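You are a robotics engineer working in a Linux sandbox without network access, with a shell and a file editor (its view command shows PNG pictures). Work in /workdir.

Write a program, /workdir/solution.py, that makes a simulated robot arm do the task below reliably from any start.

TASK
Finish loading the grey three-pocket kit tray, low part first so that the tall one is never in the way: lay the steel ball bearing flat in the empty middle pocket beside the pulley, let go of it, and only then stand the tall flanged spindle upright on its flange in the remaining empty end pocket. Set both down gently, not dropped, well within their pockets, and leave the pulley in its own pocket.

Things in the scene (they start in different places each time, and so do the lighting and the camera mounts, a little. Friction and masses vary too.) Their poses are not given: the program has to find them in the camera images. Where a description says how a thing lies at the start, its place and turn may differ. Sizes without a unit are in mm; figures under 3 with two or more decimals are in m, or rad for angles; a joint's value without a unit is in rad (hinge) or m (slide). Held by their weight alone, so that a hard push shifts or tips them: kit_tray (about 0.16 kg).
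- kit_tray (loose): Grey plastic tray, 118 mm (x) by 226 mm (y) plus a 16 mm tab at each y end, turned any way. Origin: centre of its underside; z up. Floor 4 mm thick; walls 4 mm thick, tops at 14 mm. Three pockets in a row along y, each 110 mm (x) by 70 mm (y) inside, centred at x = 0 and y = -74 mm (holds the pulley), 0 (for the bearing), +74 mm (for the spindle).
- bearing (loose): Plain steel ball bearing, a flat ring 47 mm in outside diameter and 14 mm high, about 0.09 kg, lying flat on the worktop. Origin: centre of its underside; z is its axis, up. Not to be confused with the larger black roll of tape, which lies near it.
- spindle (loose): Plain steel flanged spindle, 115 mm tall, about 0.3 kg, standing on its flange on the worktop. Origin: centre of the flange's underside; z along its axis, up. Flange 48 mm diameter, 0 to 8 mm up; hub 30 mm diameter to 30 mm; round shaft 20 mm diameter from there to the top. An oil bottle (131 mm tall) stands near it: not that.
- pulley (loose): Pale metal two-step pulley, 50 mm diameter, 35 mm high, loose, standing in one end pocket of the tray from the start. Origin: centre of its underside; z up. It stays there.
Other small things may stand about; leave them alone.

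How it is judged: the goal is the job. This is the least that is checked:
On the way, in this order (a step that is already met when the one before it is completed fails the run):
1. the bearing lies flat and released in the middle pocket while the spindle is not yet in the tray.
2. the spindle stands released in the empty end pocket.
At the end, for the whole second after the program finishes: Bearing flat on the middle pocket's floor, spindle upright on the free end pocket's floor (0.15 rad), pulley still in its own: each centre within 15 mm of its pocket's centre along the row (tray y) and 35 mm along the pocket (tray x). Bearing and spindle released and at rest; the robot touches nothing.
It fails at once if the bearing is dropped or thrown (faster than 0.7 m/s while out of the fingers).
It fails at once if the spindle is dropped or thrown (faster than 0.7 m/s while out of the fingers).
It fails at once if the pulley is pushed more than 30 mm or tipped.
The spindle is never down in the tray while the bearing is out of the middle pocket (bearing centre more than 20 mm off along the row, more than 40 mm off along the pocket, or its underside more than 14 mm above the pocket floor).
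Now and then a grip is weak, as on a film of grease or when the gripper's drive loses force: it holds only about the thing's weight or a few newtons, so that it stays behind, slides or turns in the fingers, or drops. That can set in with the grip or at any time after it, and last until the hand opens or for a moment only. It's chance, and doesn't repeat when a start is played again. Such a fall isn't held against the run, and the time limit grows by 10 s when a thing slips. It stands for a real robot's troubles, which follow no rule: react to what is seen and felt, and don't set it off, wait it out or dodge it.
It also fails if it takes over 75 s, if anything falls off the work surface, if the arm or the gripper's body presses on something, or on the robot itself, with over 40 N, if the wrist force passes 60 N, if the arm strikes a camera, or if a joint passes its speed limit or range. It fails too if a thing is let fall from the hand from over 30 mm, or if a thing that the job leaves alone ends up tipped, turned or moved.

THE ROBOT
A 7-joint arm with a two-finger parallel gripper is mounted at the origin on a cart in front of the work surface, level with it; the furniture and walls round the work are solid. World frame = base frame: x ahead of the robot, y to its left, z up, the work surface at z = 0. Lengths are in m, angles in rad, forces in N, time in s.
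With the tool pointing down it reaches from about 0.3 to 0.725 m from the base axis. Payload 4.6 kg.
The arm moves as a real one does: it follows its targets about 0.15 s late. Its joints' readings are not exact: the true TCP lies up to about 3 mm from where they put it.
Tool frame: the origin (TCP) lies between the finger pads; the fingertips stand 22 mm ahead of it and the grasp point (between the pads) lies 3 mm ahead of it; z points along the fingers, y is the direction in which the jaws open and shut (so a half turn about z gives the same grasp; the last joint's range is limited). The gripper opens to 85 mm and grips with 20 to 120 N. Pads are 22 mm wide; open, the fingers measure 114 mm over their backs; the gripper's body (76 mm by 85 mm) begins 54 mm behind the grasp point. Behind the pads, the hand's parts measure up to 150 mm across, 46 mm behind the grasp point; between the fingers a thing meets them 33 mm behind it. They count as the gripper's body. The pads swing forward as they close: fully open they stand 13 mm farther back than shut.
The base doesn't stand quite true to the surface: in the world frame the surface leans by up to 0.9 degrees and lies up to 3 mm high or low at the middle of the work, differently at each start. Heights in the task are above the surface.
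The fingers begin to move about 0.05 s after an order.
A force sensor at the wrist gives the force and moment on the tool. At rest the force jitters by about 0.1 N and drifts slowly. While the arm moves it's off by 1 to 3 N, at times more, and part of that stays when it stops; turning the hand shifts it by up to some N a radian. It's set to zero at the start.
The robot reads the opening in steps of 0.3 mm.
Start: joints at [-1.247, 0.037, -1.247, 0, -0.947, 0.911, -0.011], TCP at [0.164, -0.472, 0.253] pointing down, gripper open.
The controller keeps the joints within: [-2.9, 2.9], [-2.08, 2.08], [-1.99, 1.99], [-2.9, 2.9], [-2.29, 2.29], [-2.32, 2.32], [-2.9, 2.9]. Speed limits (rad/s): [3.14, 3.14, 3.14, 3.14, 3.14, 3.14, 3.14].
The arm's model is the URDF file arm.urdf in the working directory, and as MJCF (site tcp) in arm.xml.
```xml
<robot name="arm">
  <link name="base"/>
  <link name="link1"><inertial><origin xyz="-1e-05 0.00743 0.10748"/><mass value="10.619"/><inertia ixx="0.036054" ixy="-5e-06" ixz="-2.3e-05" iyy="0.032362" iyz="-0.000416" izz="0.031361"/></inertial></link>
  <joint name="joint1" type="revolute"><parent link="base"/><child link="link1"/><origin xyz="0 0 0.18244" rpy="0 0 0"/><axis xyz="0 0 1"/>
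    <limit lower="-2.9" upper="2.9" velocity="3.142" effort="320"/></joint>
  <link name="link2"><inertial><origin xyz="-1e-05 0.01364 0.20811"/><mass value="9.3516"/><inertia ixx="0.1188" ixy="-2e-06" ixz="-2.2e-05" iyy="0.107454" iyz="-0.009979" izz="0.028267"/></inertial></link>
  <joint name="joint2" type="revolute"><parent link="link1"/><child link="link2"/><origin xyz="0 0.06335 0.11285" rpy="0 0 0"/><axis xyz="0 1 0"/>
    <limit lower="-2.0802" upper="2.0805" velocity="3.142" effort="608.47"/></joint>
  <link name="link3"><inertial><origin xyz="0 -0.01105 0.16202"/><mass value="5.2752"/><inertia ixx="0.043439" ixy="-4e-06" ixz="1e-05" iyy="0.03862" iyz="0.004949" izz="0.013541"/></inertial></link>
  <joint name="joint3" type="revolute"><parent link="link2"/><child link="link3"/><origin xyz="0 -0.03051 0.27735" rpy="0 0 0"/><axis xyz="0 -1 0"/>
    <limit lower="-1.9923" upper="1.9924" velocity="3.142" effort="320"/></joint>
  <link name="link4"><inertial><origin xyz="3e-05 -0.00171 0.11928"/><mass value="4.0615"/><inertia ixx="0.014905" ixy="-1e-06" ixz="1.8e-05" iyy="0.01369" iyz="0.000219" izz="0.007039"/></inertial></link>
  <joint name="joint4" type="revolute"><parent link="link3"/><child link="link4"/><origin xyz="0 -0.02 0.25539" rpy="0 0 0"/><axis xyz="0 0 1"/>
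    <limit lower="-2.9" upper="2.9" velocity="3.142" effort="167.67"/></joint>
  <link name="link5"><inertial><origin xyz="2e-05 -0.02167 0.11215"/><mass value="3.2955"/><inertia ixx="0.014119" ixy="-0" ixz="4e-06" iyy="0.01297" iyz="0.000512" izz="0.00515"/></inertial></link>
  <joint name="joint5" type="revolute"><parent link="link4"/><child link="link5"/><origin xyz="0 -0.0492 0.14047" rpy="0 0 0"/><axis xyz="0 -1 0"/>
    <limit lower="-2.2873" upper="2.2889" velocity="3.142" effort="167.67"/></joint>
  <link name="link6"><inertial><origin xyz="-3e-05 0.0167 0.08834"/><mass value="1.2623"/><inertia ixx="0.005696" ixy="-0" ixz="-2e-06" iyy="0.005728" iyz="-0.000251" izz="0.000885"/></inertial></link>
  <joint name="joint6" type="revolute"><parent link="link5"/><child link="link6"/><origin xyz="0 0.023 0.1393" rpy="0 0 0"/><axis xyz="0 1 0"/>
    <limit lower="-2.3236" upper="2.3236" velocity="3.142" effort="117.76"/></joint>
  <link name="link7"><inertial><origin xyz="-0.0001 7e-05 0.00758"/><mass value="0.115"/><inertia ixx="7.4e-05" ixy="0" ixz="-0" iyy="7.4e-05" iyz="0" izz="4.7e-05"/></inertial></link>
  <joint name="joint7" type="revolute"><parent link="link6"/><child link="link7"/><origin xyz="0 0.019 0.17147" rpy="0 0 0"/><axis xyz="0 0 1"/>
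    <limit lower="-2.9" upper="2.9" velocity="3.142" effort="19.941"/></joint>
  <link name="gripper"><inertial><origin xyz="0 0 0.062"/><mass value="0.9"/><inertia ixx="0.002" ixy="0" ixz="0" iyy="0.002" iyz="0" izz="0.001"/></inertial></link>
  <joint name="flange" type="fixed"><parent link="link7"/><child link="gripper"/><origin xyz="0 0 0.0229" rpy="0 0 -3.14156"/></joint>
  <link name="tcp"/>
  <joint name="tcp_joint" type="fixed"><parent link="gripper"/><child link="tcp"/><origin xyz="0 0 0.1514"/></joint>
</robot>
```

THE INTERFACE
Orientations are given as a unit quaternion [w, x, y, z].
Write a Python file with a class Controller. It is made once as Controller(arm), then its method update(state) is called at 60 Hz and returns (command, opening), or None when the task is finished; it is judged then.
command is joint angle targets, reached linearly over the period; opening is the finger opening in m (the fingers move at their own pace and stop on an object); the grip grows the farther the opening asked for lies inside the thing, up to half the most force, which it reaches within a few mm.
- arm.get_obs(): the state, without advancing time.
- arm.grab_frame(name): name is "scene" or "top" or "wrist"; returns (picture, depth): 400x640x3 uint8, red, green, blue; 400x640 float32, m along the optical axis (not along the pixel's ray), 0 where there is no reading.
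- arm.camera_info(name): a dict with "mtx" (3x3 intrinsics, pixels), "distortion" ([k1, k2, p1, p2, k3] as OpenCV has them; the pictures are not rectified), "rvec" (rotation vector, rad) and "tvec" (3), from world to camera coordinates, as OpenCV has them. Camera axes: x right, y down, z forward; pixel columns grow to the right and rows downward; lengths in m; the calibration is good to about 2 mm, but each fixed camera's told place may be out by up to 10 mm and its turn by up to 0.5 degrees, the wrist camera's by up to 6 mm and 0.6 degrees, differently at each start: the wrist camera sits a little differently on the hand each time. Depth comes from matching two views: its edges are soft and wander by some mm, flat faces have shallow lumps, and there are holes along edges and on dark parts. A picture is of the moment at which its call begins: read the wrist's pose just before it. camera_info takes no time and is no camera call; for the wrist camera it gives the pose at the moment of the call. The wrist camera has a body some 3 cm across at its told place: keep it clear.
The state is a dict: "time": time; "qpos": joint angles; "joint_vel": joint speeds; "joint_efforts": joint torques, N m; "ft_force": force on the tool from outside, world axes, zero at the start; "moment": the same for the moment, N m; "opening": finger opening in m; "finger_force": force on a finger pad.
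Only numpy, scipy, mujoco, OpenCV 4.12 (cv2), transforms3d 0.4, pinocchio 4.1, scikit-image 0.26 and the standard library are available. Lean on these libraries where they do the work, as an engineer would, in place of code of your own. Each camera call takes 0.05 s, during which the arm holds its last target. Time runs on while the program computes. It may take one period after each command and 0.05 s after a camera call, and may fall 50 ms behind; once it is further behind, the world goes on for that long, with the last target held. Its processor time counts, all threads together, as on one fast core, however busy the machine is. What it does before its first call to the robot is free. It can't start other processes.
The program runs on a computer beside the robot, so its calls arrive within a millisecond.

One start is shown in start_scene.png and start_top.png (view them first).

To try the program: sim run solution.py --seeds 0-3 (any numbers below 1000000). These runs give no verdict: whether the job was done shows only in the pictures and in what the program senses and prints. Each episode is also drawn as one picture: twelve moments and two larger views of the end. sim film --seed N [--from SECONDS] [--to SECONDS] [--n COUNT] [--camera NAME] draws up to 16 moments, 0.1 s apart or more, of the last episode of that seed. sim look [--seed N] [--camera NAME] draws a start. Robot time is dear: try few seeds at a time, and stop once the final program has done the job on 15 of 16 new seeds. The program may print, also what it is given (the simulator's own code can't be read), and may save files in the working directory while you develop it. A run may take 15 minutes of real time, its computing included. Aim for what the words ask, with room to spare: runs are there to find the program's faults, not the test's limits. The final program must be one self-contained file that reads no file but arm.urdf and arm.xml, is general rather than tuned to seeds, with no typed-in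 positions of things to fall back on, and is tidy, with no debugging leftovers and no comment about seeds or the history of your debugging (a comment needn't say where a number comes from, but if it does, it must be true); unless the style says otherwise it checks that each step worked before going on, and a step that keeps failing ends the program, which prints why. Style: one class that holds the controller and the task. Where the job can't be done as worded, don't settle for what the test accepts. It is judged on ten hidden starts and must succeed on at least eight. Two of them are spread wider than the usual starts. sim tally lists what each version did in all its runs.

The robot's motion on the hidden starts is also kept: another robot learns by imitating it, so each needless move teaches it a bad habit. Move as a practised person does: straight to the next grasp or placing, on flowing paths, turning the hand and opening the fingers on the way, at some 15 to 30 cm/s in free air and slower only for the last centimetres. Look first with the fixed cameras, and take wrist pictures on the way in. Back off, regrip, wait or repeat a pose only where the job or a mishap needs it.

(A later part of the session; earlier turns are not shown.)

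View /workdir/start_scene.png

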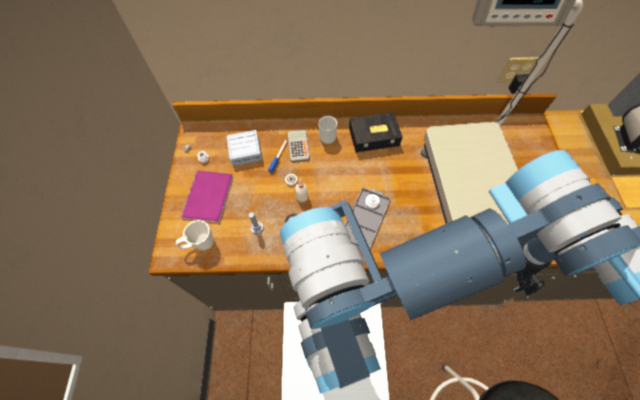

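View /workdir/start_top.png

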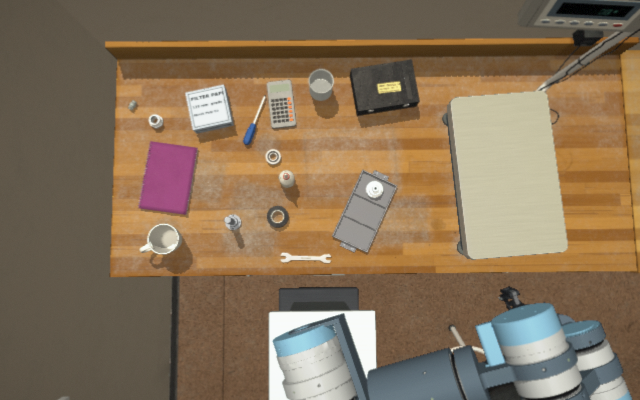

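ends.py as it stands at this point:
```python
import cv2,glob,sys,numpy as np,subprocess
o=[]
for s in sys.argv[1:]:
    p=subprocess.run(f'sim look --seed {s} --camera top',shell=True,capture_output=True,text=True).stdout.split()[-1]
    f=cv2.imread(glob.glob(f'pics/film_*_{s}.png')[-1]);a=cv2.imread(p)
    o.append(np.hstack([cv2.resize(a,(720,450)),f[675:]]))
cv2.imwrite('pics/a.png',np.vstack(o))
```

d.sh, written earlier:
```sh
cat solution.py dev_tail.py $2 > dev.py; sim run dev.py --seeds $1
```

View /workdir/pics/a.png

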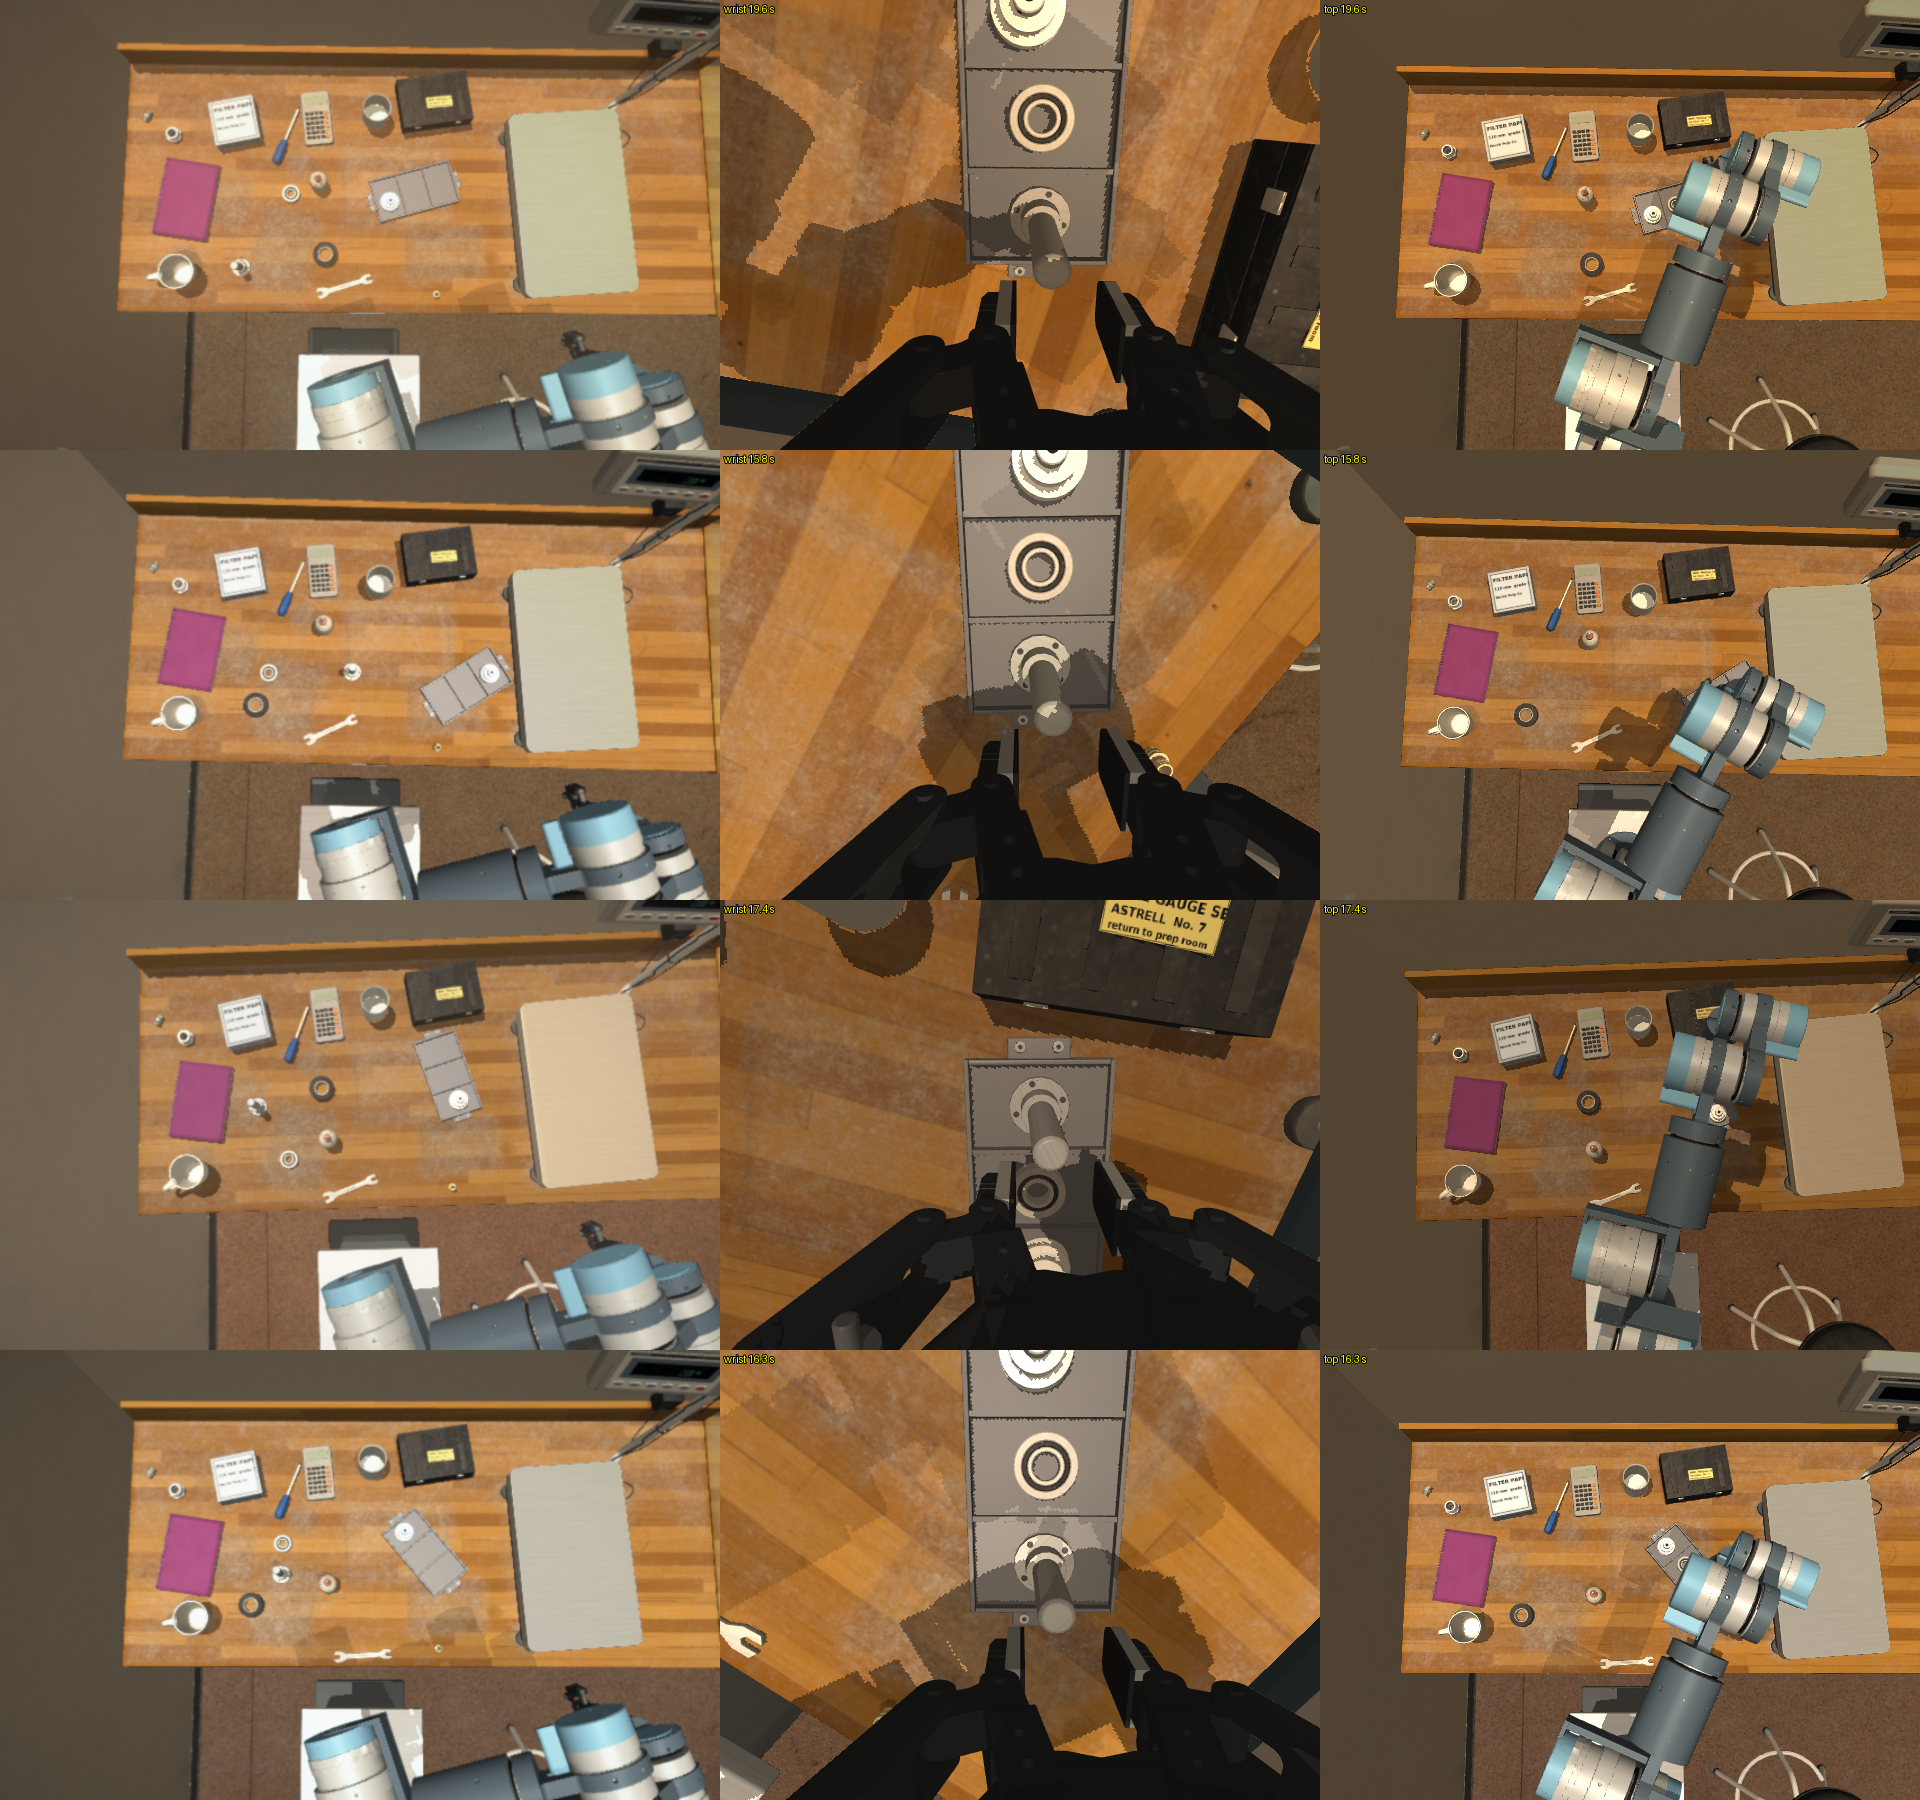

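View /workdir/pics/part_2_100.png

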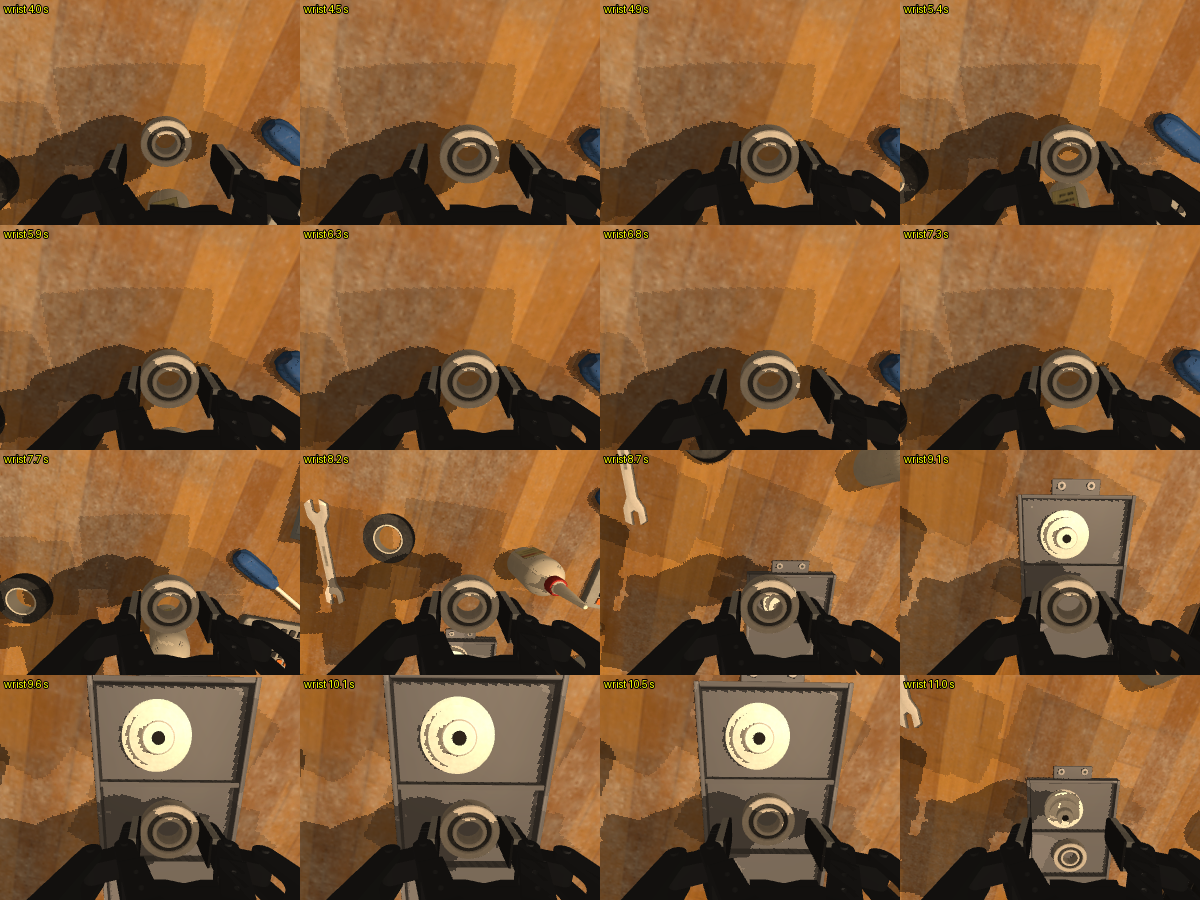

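```bash
cd /workdir; sim run solution.py --seeds 104-107 | grep -v drawn; python ends.py 104 105 106 107; cp pics/a.png pics/e1.png;  sim run solution.py --seeds 108-111 | grep -v drawn; python ends.py 108 109 110 111
```

View /workdir/pics/e1.png

View /workdir/pics/a.png

```text
seed 104: ran (14.13 s, 0.08 s of it while the program computed)
  peaks (forces smoothed over 0.04 s; joint_speed as a share of its limit): {'wrist_N': 24.45, 'joint_speed': 0.24}
  printed:
    The bearing is in its pocket, 0 mm from the centre.
    The spindle is in its pocket, 1 mm from the centre.
    Done: the bearing and the spindle are in their pockets.
seed 105: ran (14.38 s, 0.1 s of it while the program computed)
  peaks (forces smoothed over 0.04 s; joint_speed as a share of its limit): {'wrist_N': 19.82, 'joint_speed': 0.24}
  printed:
    The bearing is in its pocket, 1 mm from the centre.
    The spindle is in its pocket, 1 mm from the centre.
    Done: the bearing and the spindle are in their pockets.
seed 106: ran (12.75 s)
  peaks (forces smoothed over 0.04 s; joint_speed as a share of its limit): {'wrist_N': 17.41, 'joint_speed': 0.29}
  printed:
    The bearing is in its pocket, 1 mm from the centre.
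    The spindle is in its pocket, 1 mm from the centre.
    Done: the bearing and the spindle are in their pockets.
seed 107: ran (15.75 s, 0.22 s of it while the program computed)
  peaks (forces smoothed over 0.04 s; joint_speed as a share of its limit): {'wrist_N': 20.36, 'joint_speed': 0.26}
  printed:
    The bearing is in its pocket, 0 mm from the centre.
    The spindle is in its pocket, 1 mm from the centre.
    Done: the bearing and the spindle are in their pockets.
4 run
seed 108: ran (14.8 s, 0.35 s of it while the program computed)
  peaks (forces smoothed over 0.04 s; joint_speed as a share of its limit): {'wrist_N': 19.64, 'joint_speed': 0.21}
  printed:
    The bearing is in its pocket, 1 mm from the centre.
    The spindle is in its pocket, 1 mm from the centre.
    Done: the bearing and the spindle are in their pockets.
seed 109: ran (16.75 s, 0.32 s of it while the program computed)
  peaks (forces smoothed over 0.04 s; joint_speed as a share of its limit): {'wrist_N': 22.03, 'joint_speed': 0.43}
  printed:
    The bearing is in its pocket, 1 mm from the centre.
    The spindle is in its pocket, 0 mm from the centre.
    Done: the bearing and the spindle are in their pockets.
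seed 110: ran (16.89 s, 0.29 s of it while the program computed)
  peaks (forces smoothed over 0.04 s; joint_speed as a share of its limit): {'wrist_N': 25.27, 'joint_speed': 0.38}
  printed:
    The bearing is in its pocket, 0 mm from the centre.
    The spindle is in its pocket, 0 mm from the centre.
    Done: the bearing and the spindle are in their pockets.
seed 111: ran (17.22 s, 0.15 s of it while the program computed)
  peaks (forces smoothed over 0.04 s; joint_speed as a share of its limit): {'wrist_N': 22.4, 'joint_speed': 0.27}
  printed:
    The bearing is in its pocket, 1 mm from the centre.
    The spindle is in its pocket, 1 mm from the centre.
    Done: the bearing and the spindle are in their pockets.
4 run
```

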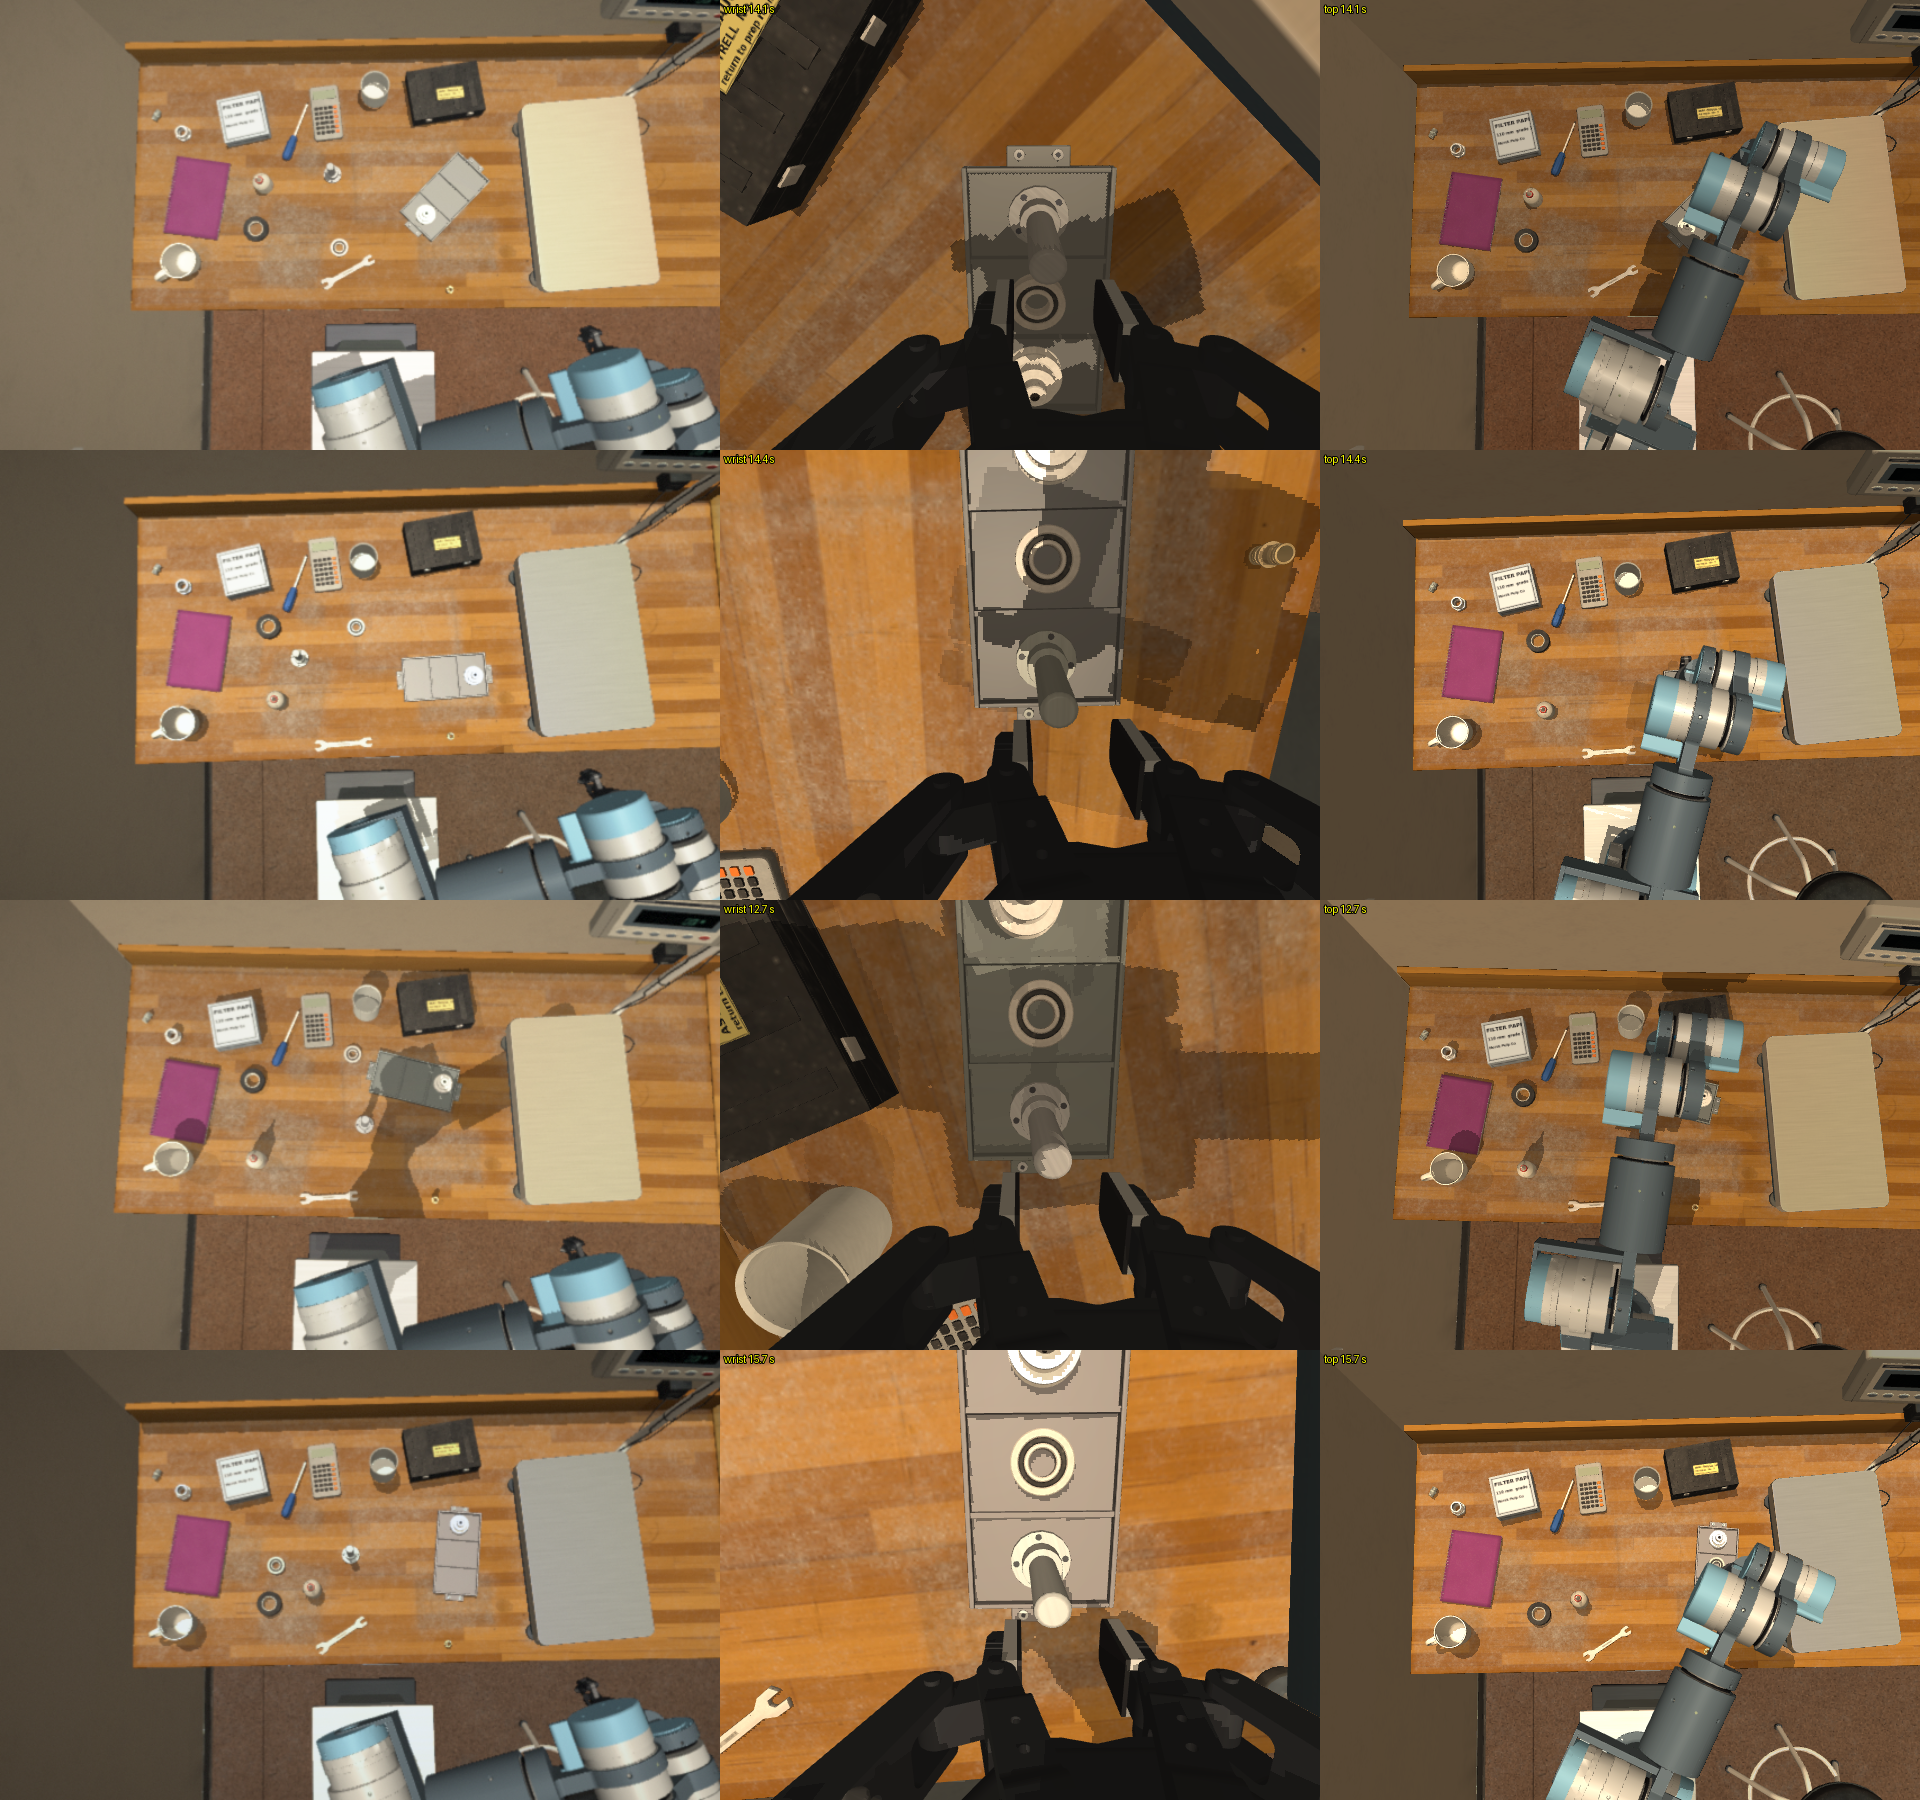

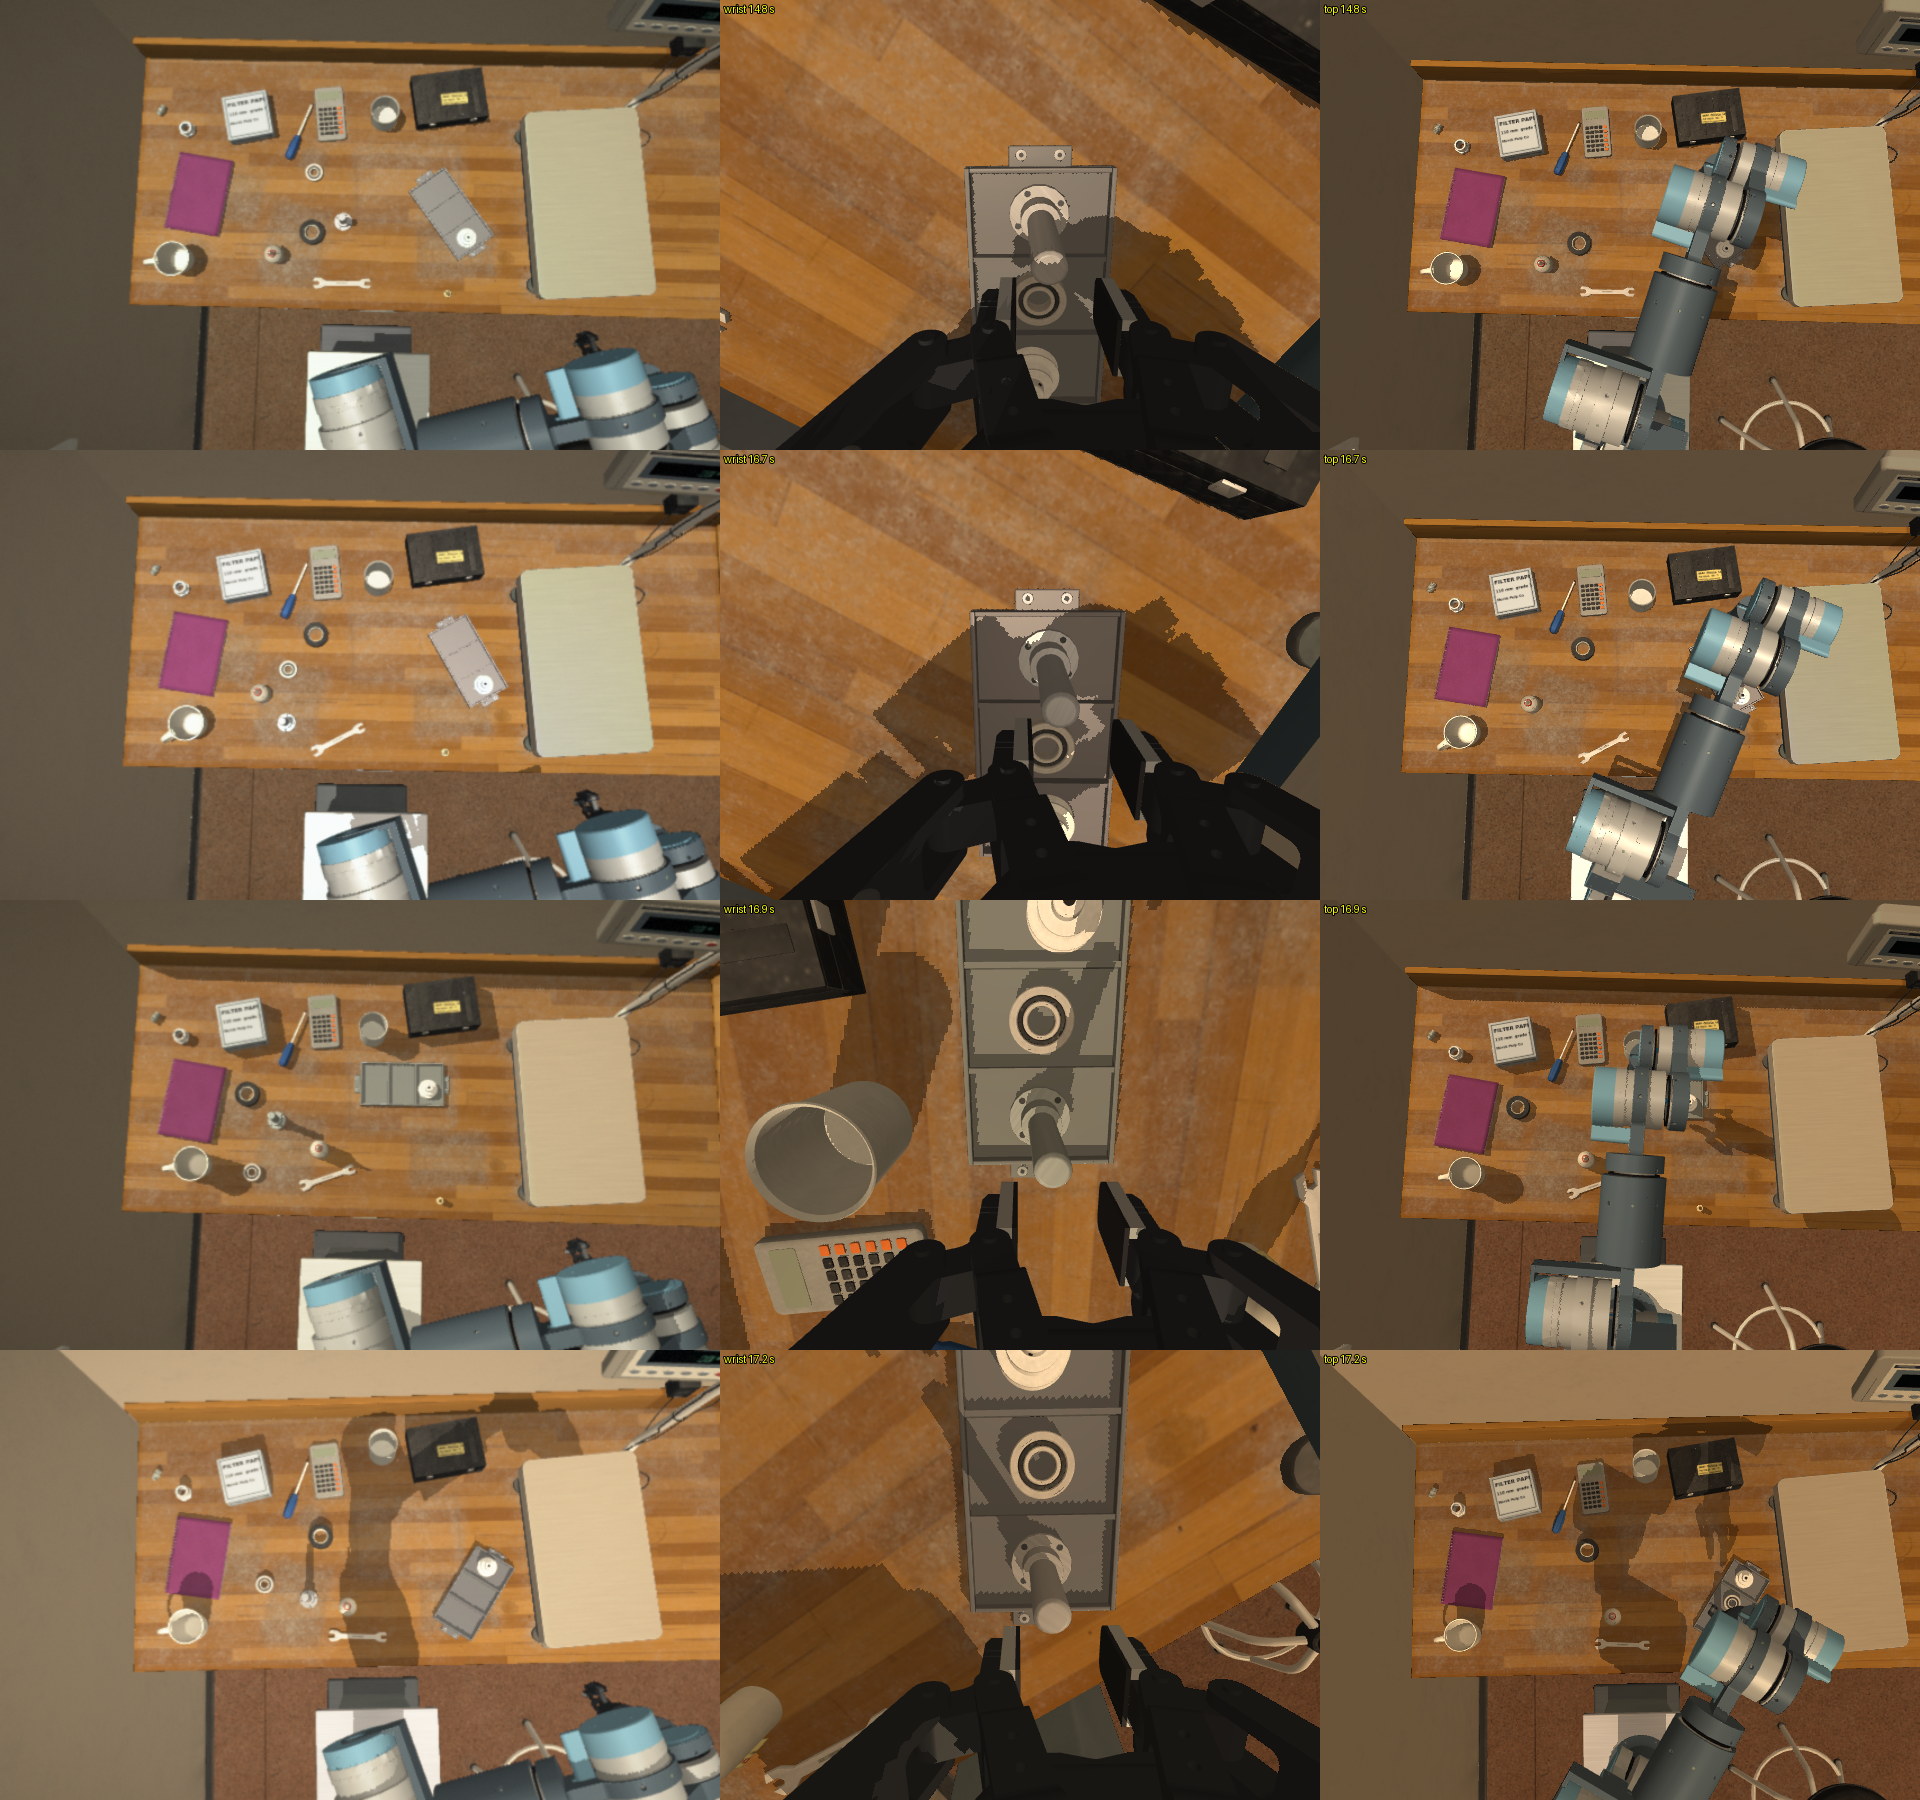

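```bash
cd /workdir; sim run solution.py --seeds 112-115 | grep -v drawn; python ends.py 112 113 114 115; sim tally; sed -n '470,$p' solution.py | grep -n -i -e note -e seed -e debug; python -m pyflakes solution.py 2>&1 | head -3
```

View /workdir/pics/a.png

```text
seed 112: ran (16.52 s, 0.53 s of it while the program computed)
  peaks (forces smoothed over 0.04 s; joint_speed as a share of its limit): {'wrist_N': 21.32, 'joint_speed': 0.4}
  printed:
    The bearing is in its pocket, 0 mm from the centre.
    The spindle is in its pocket, 0 mm from the centre.
    Done: the bearing and the spindle are in their pockets.
seed 113: ran (14.96 s, 0.14 s of it while the program computed)
  peaks (forces smoothed over 0.04 s; joint_speed as a share of its limit): {'wrist_N': 23.79, 'joint_speed': 0.22}
  printed:
    The bearing is in its pocket, 1 mm from the centre.
    The spindle is in its pocket, 1 mm from the centre.
    Done: the bearing and the spindle are in their pockets.
seed 114: ran (14.8 s, 0.08 s of it while the program computed)
  peaks (forces smoothed over 0.04 s; joint_speed as a share of its limit): {'wrist_N': 19.92, 'joint_speed': 0.25}
  printed:
    The bearing is in its pocket, 1 mm from the centre.
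    The spindle is in its pocket, 0 mm from the centre.
    Done: the bearing and the spindle are in their pockets.
seed 115: ran (17.97 s, 0.25 s of it while the program computed)
  peaks (forces smoothed over 0.04 s; joint_speed as a share of its limit): {'wrist_N': 24.13, 'joint_speed': 0.26}
  printed:
    The bearing is in its pocket, 0 mm from the centre.
    The spindle is in its pocket, 1 mm from the centre.
    Done: the bearing and the spindle are in their pockets.
4 run
versions 1-1: 2 runs
version 2, probe.py: 12 runs, on seeds 2-13; peak wrist force 0 N, highest fall 0 mm, largest shift of a thing to be left alone 0 mm
version 3, dev.py: 1 runs, on seeds 1; peak wrist force 65 N, highest fall 0 mm, largest shift of a thing to be left alone 0 mm
version 4, dev.py: 1 runs, on seeds 1; peak wrist force 18 N, highest fall 0 mm, largest shift of a thing to be left alone 0 mm
version 5, dev.py: 2 runs, on seeds 0,2; peak wrist force 0 N, highest fall 0 mm, largest shift of a thing to be left alone 0 mm
version 6, dev.py: 2 runs, on seeds 2-3; peak wrist force 24 N, highest fall 5 mm, largest shift of a thing to be left alone 0 mm
version 7, dev.py: 2 runs, on seeds 2-3; peak wrist force 23 N, highest fall 0 mm, largest shift of a thing to be left alone 0 mm
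version 8, dev.py: 1 runs, on seeds 4; peak wrist force 23 N, highest fall 3 mm, largest shift of a thing to be left alone 0 mm
version 9, dev.py: 1 runs, on seeds 5; peak wrist force 23 N, highest fall 6 mm, largest shift of a thing to be left alone 0 mm
version 10, dev.py: 1 runs, on seeds 6; peak wrist force 19 N, highest fall 0 mm, largest shift of a thing to be left alone 0 mm
version 11, dev.py: 4 runs, on seeds 10-13; peak wrist force 24 N, highest fall 0 mm, largest shift of a thing to be left alone 0 mm
version 12, dev.py: 1 runs, on seeds 7; peak wrist force 25 N, highest fall 50 mm, largest shift of a thing to be left alone 1 mm
version 13, solution.py as it stands: 16 runs, on seeds 100-115; peak wrist force 25 N, highest fall 0 mm, largest shift of a thing to be left alone 0 mm
```

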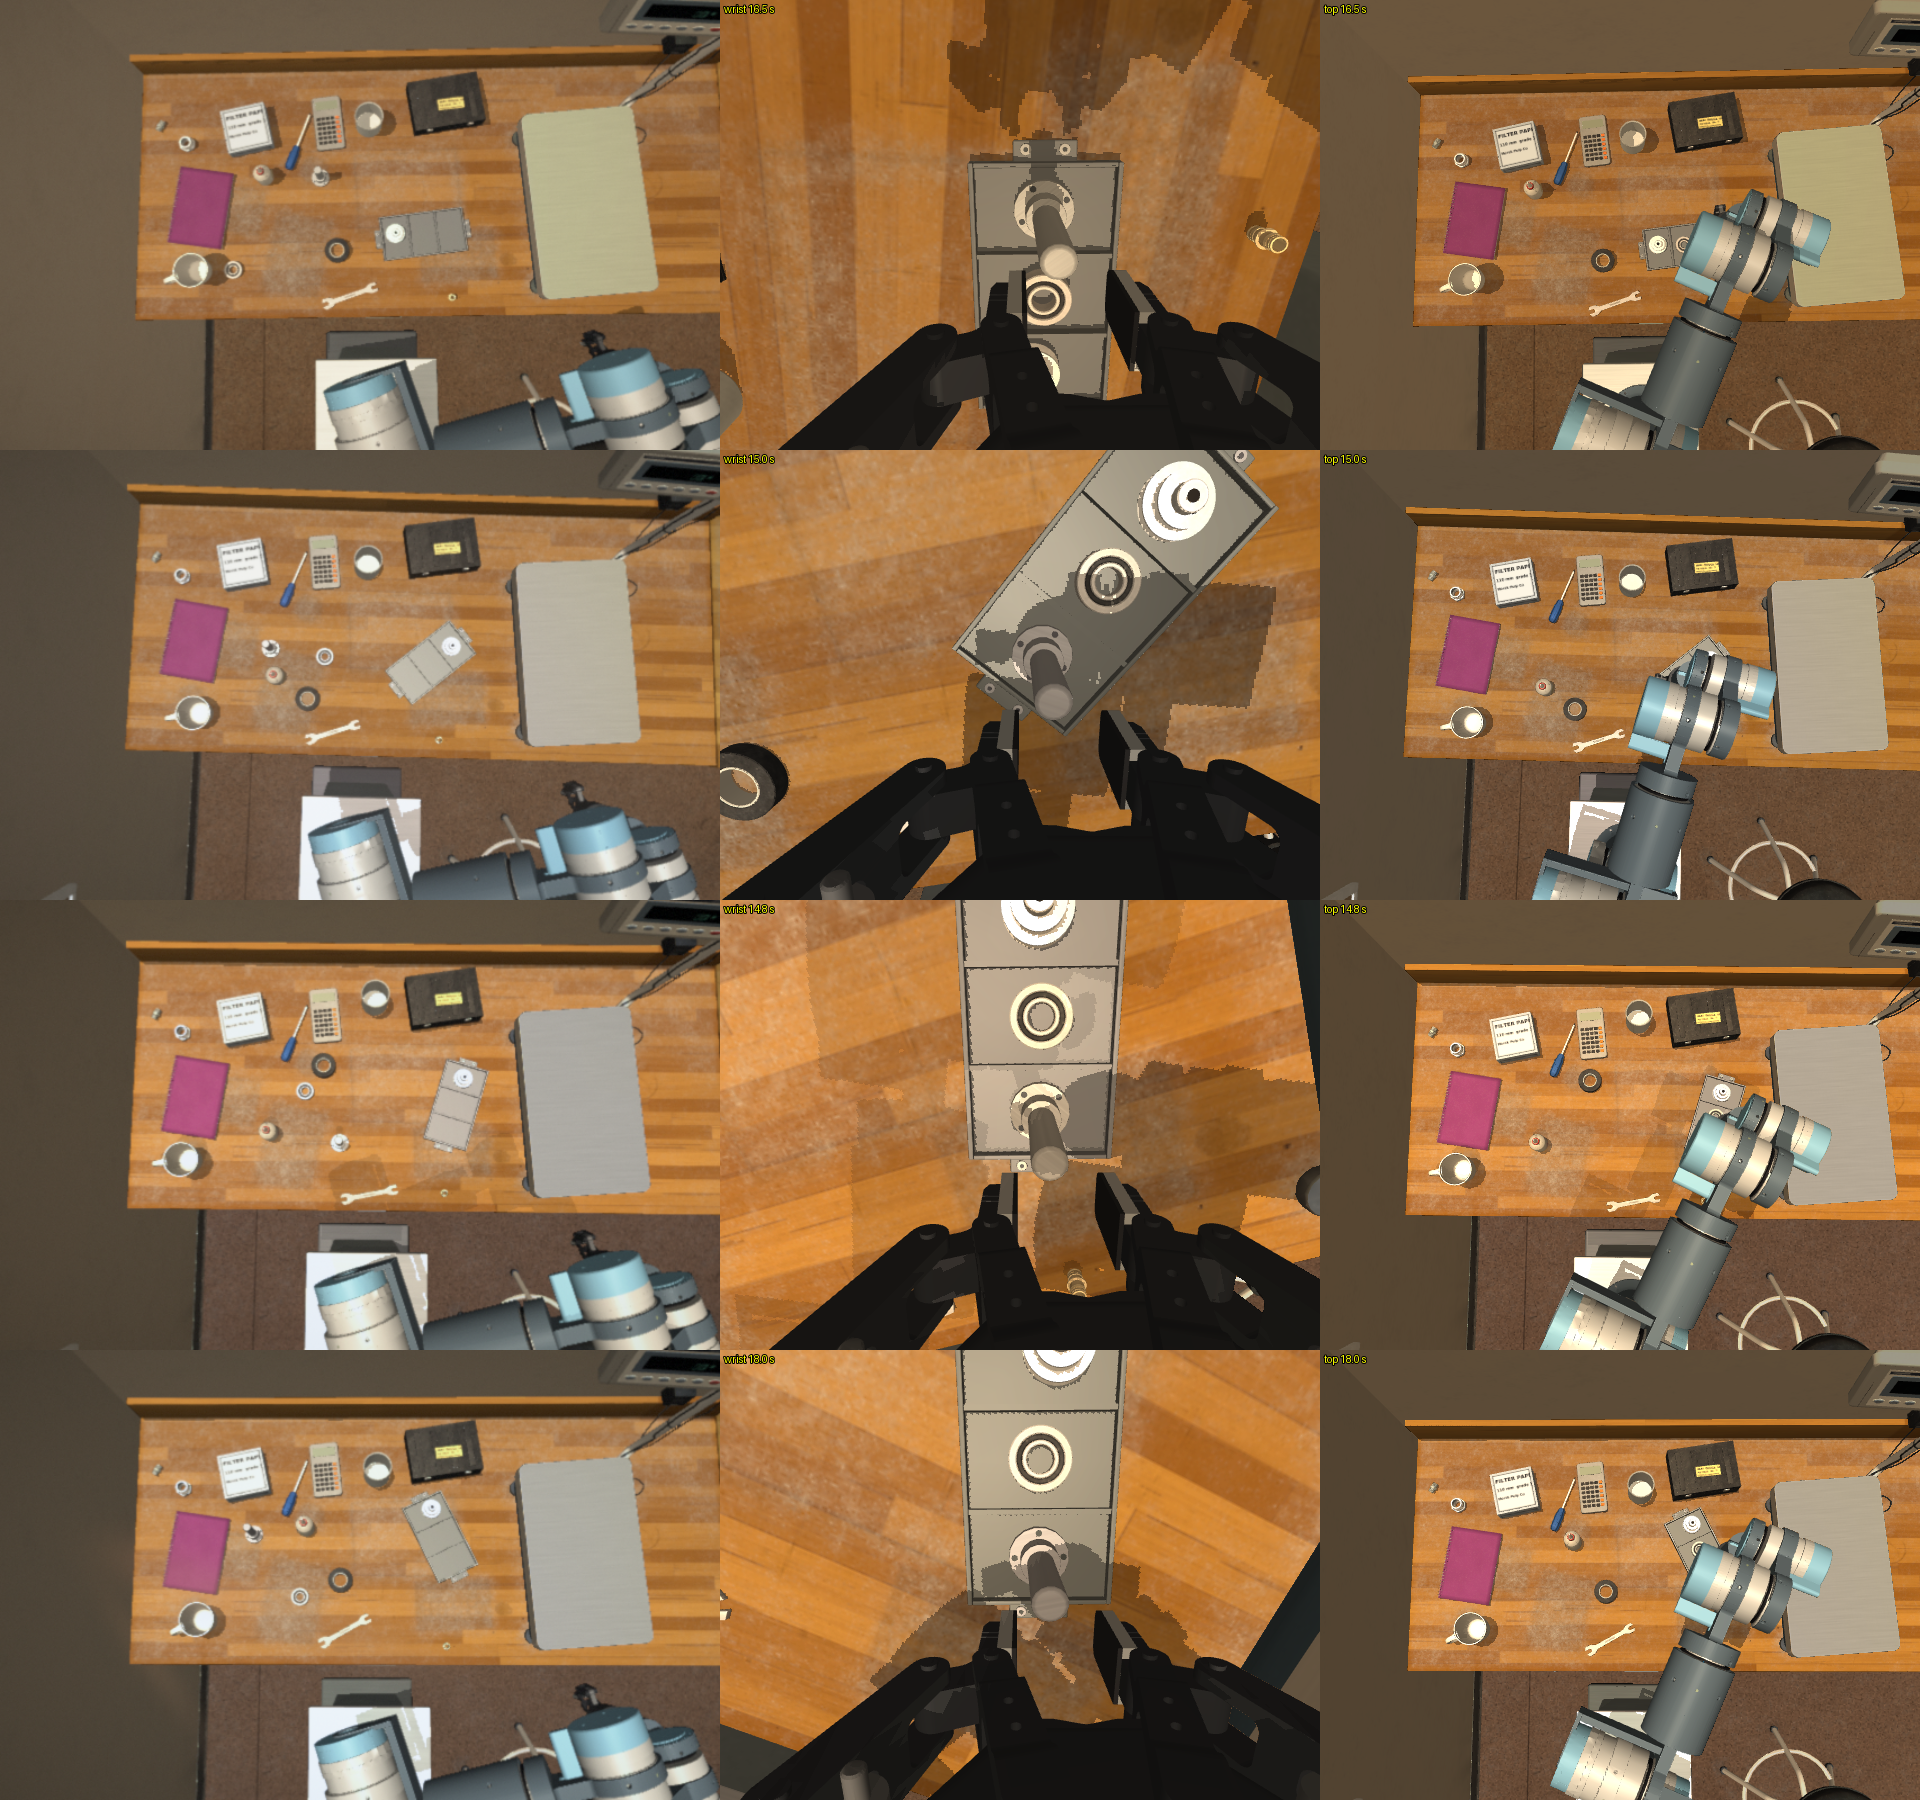

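```bash
cd /workdir; mkdir -p /tmp/devfiles; for f in *.py d.sh data __pycache__; do [ "$f" != solution.py ] && mv "$f" /tmp/devfiles/; done; ls; sim tally | tail -1
```

```text
arm.urdf
arm.xml
pics
solution.py
start_scene.png
start_top.png
version 13, solution.py as it stands: 16 runs, on seeds 100-115; peak wrist force 25 N, highest fall 0 mm, largest shift of a thing to be left alone 0 mm
mv: cannot stat '__pycache__': No such file or directory
```

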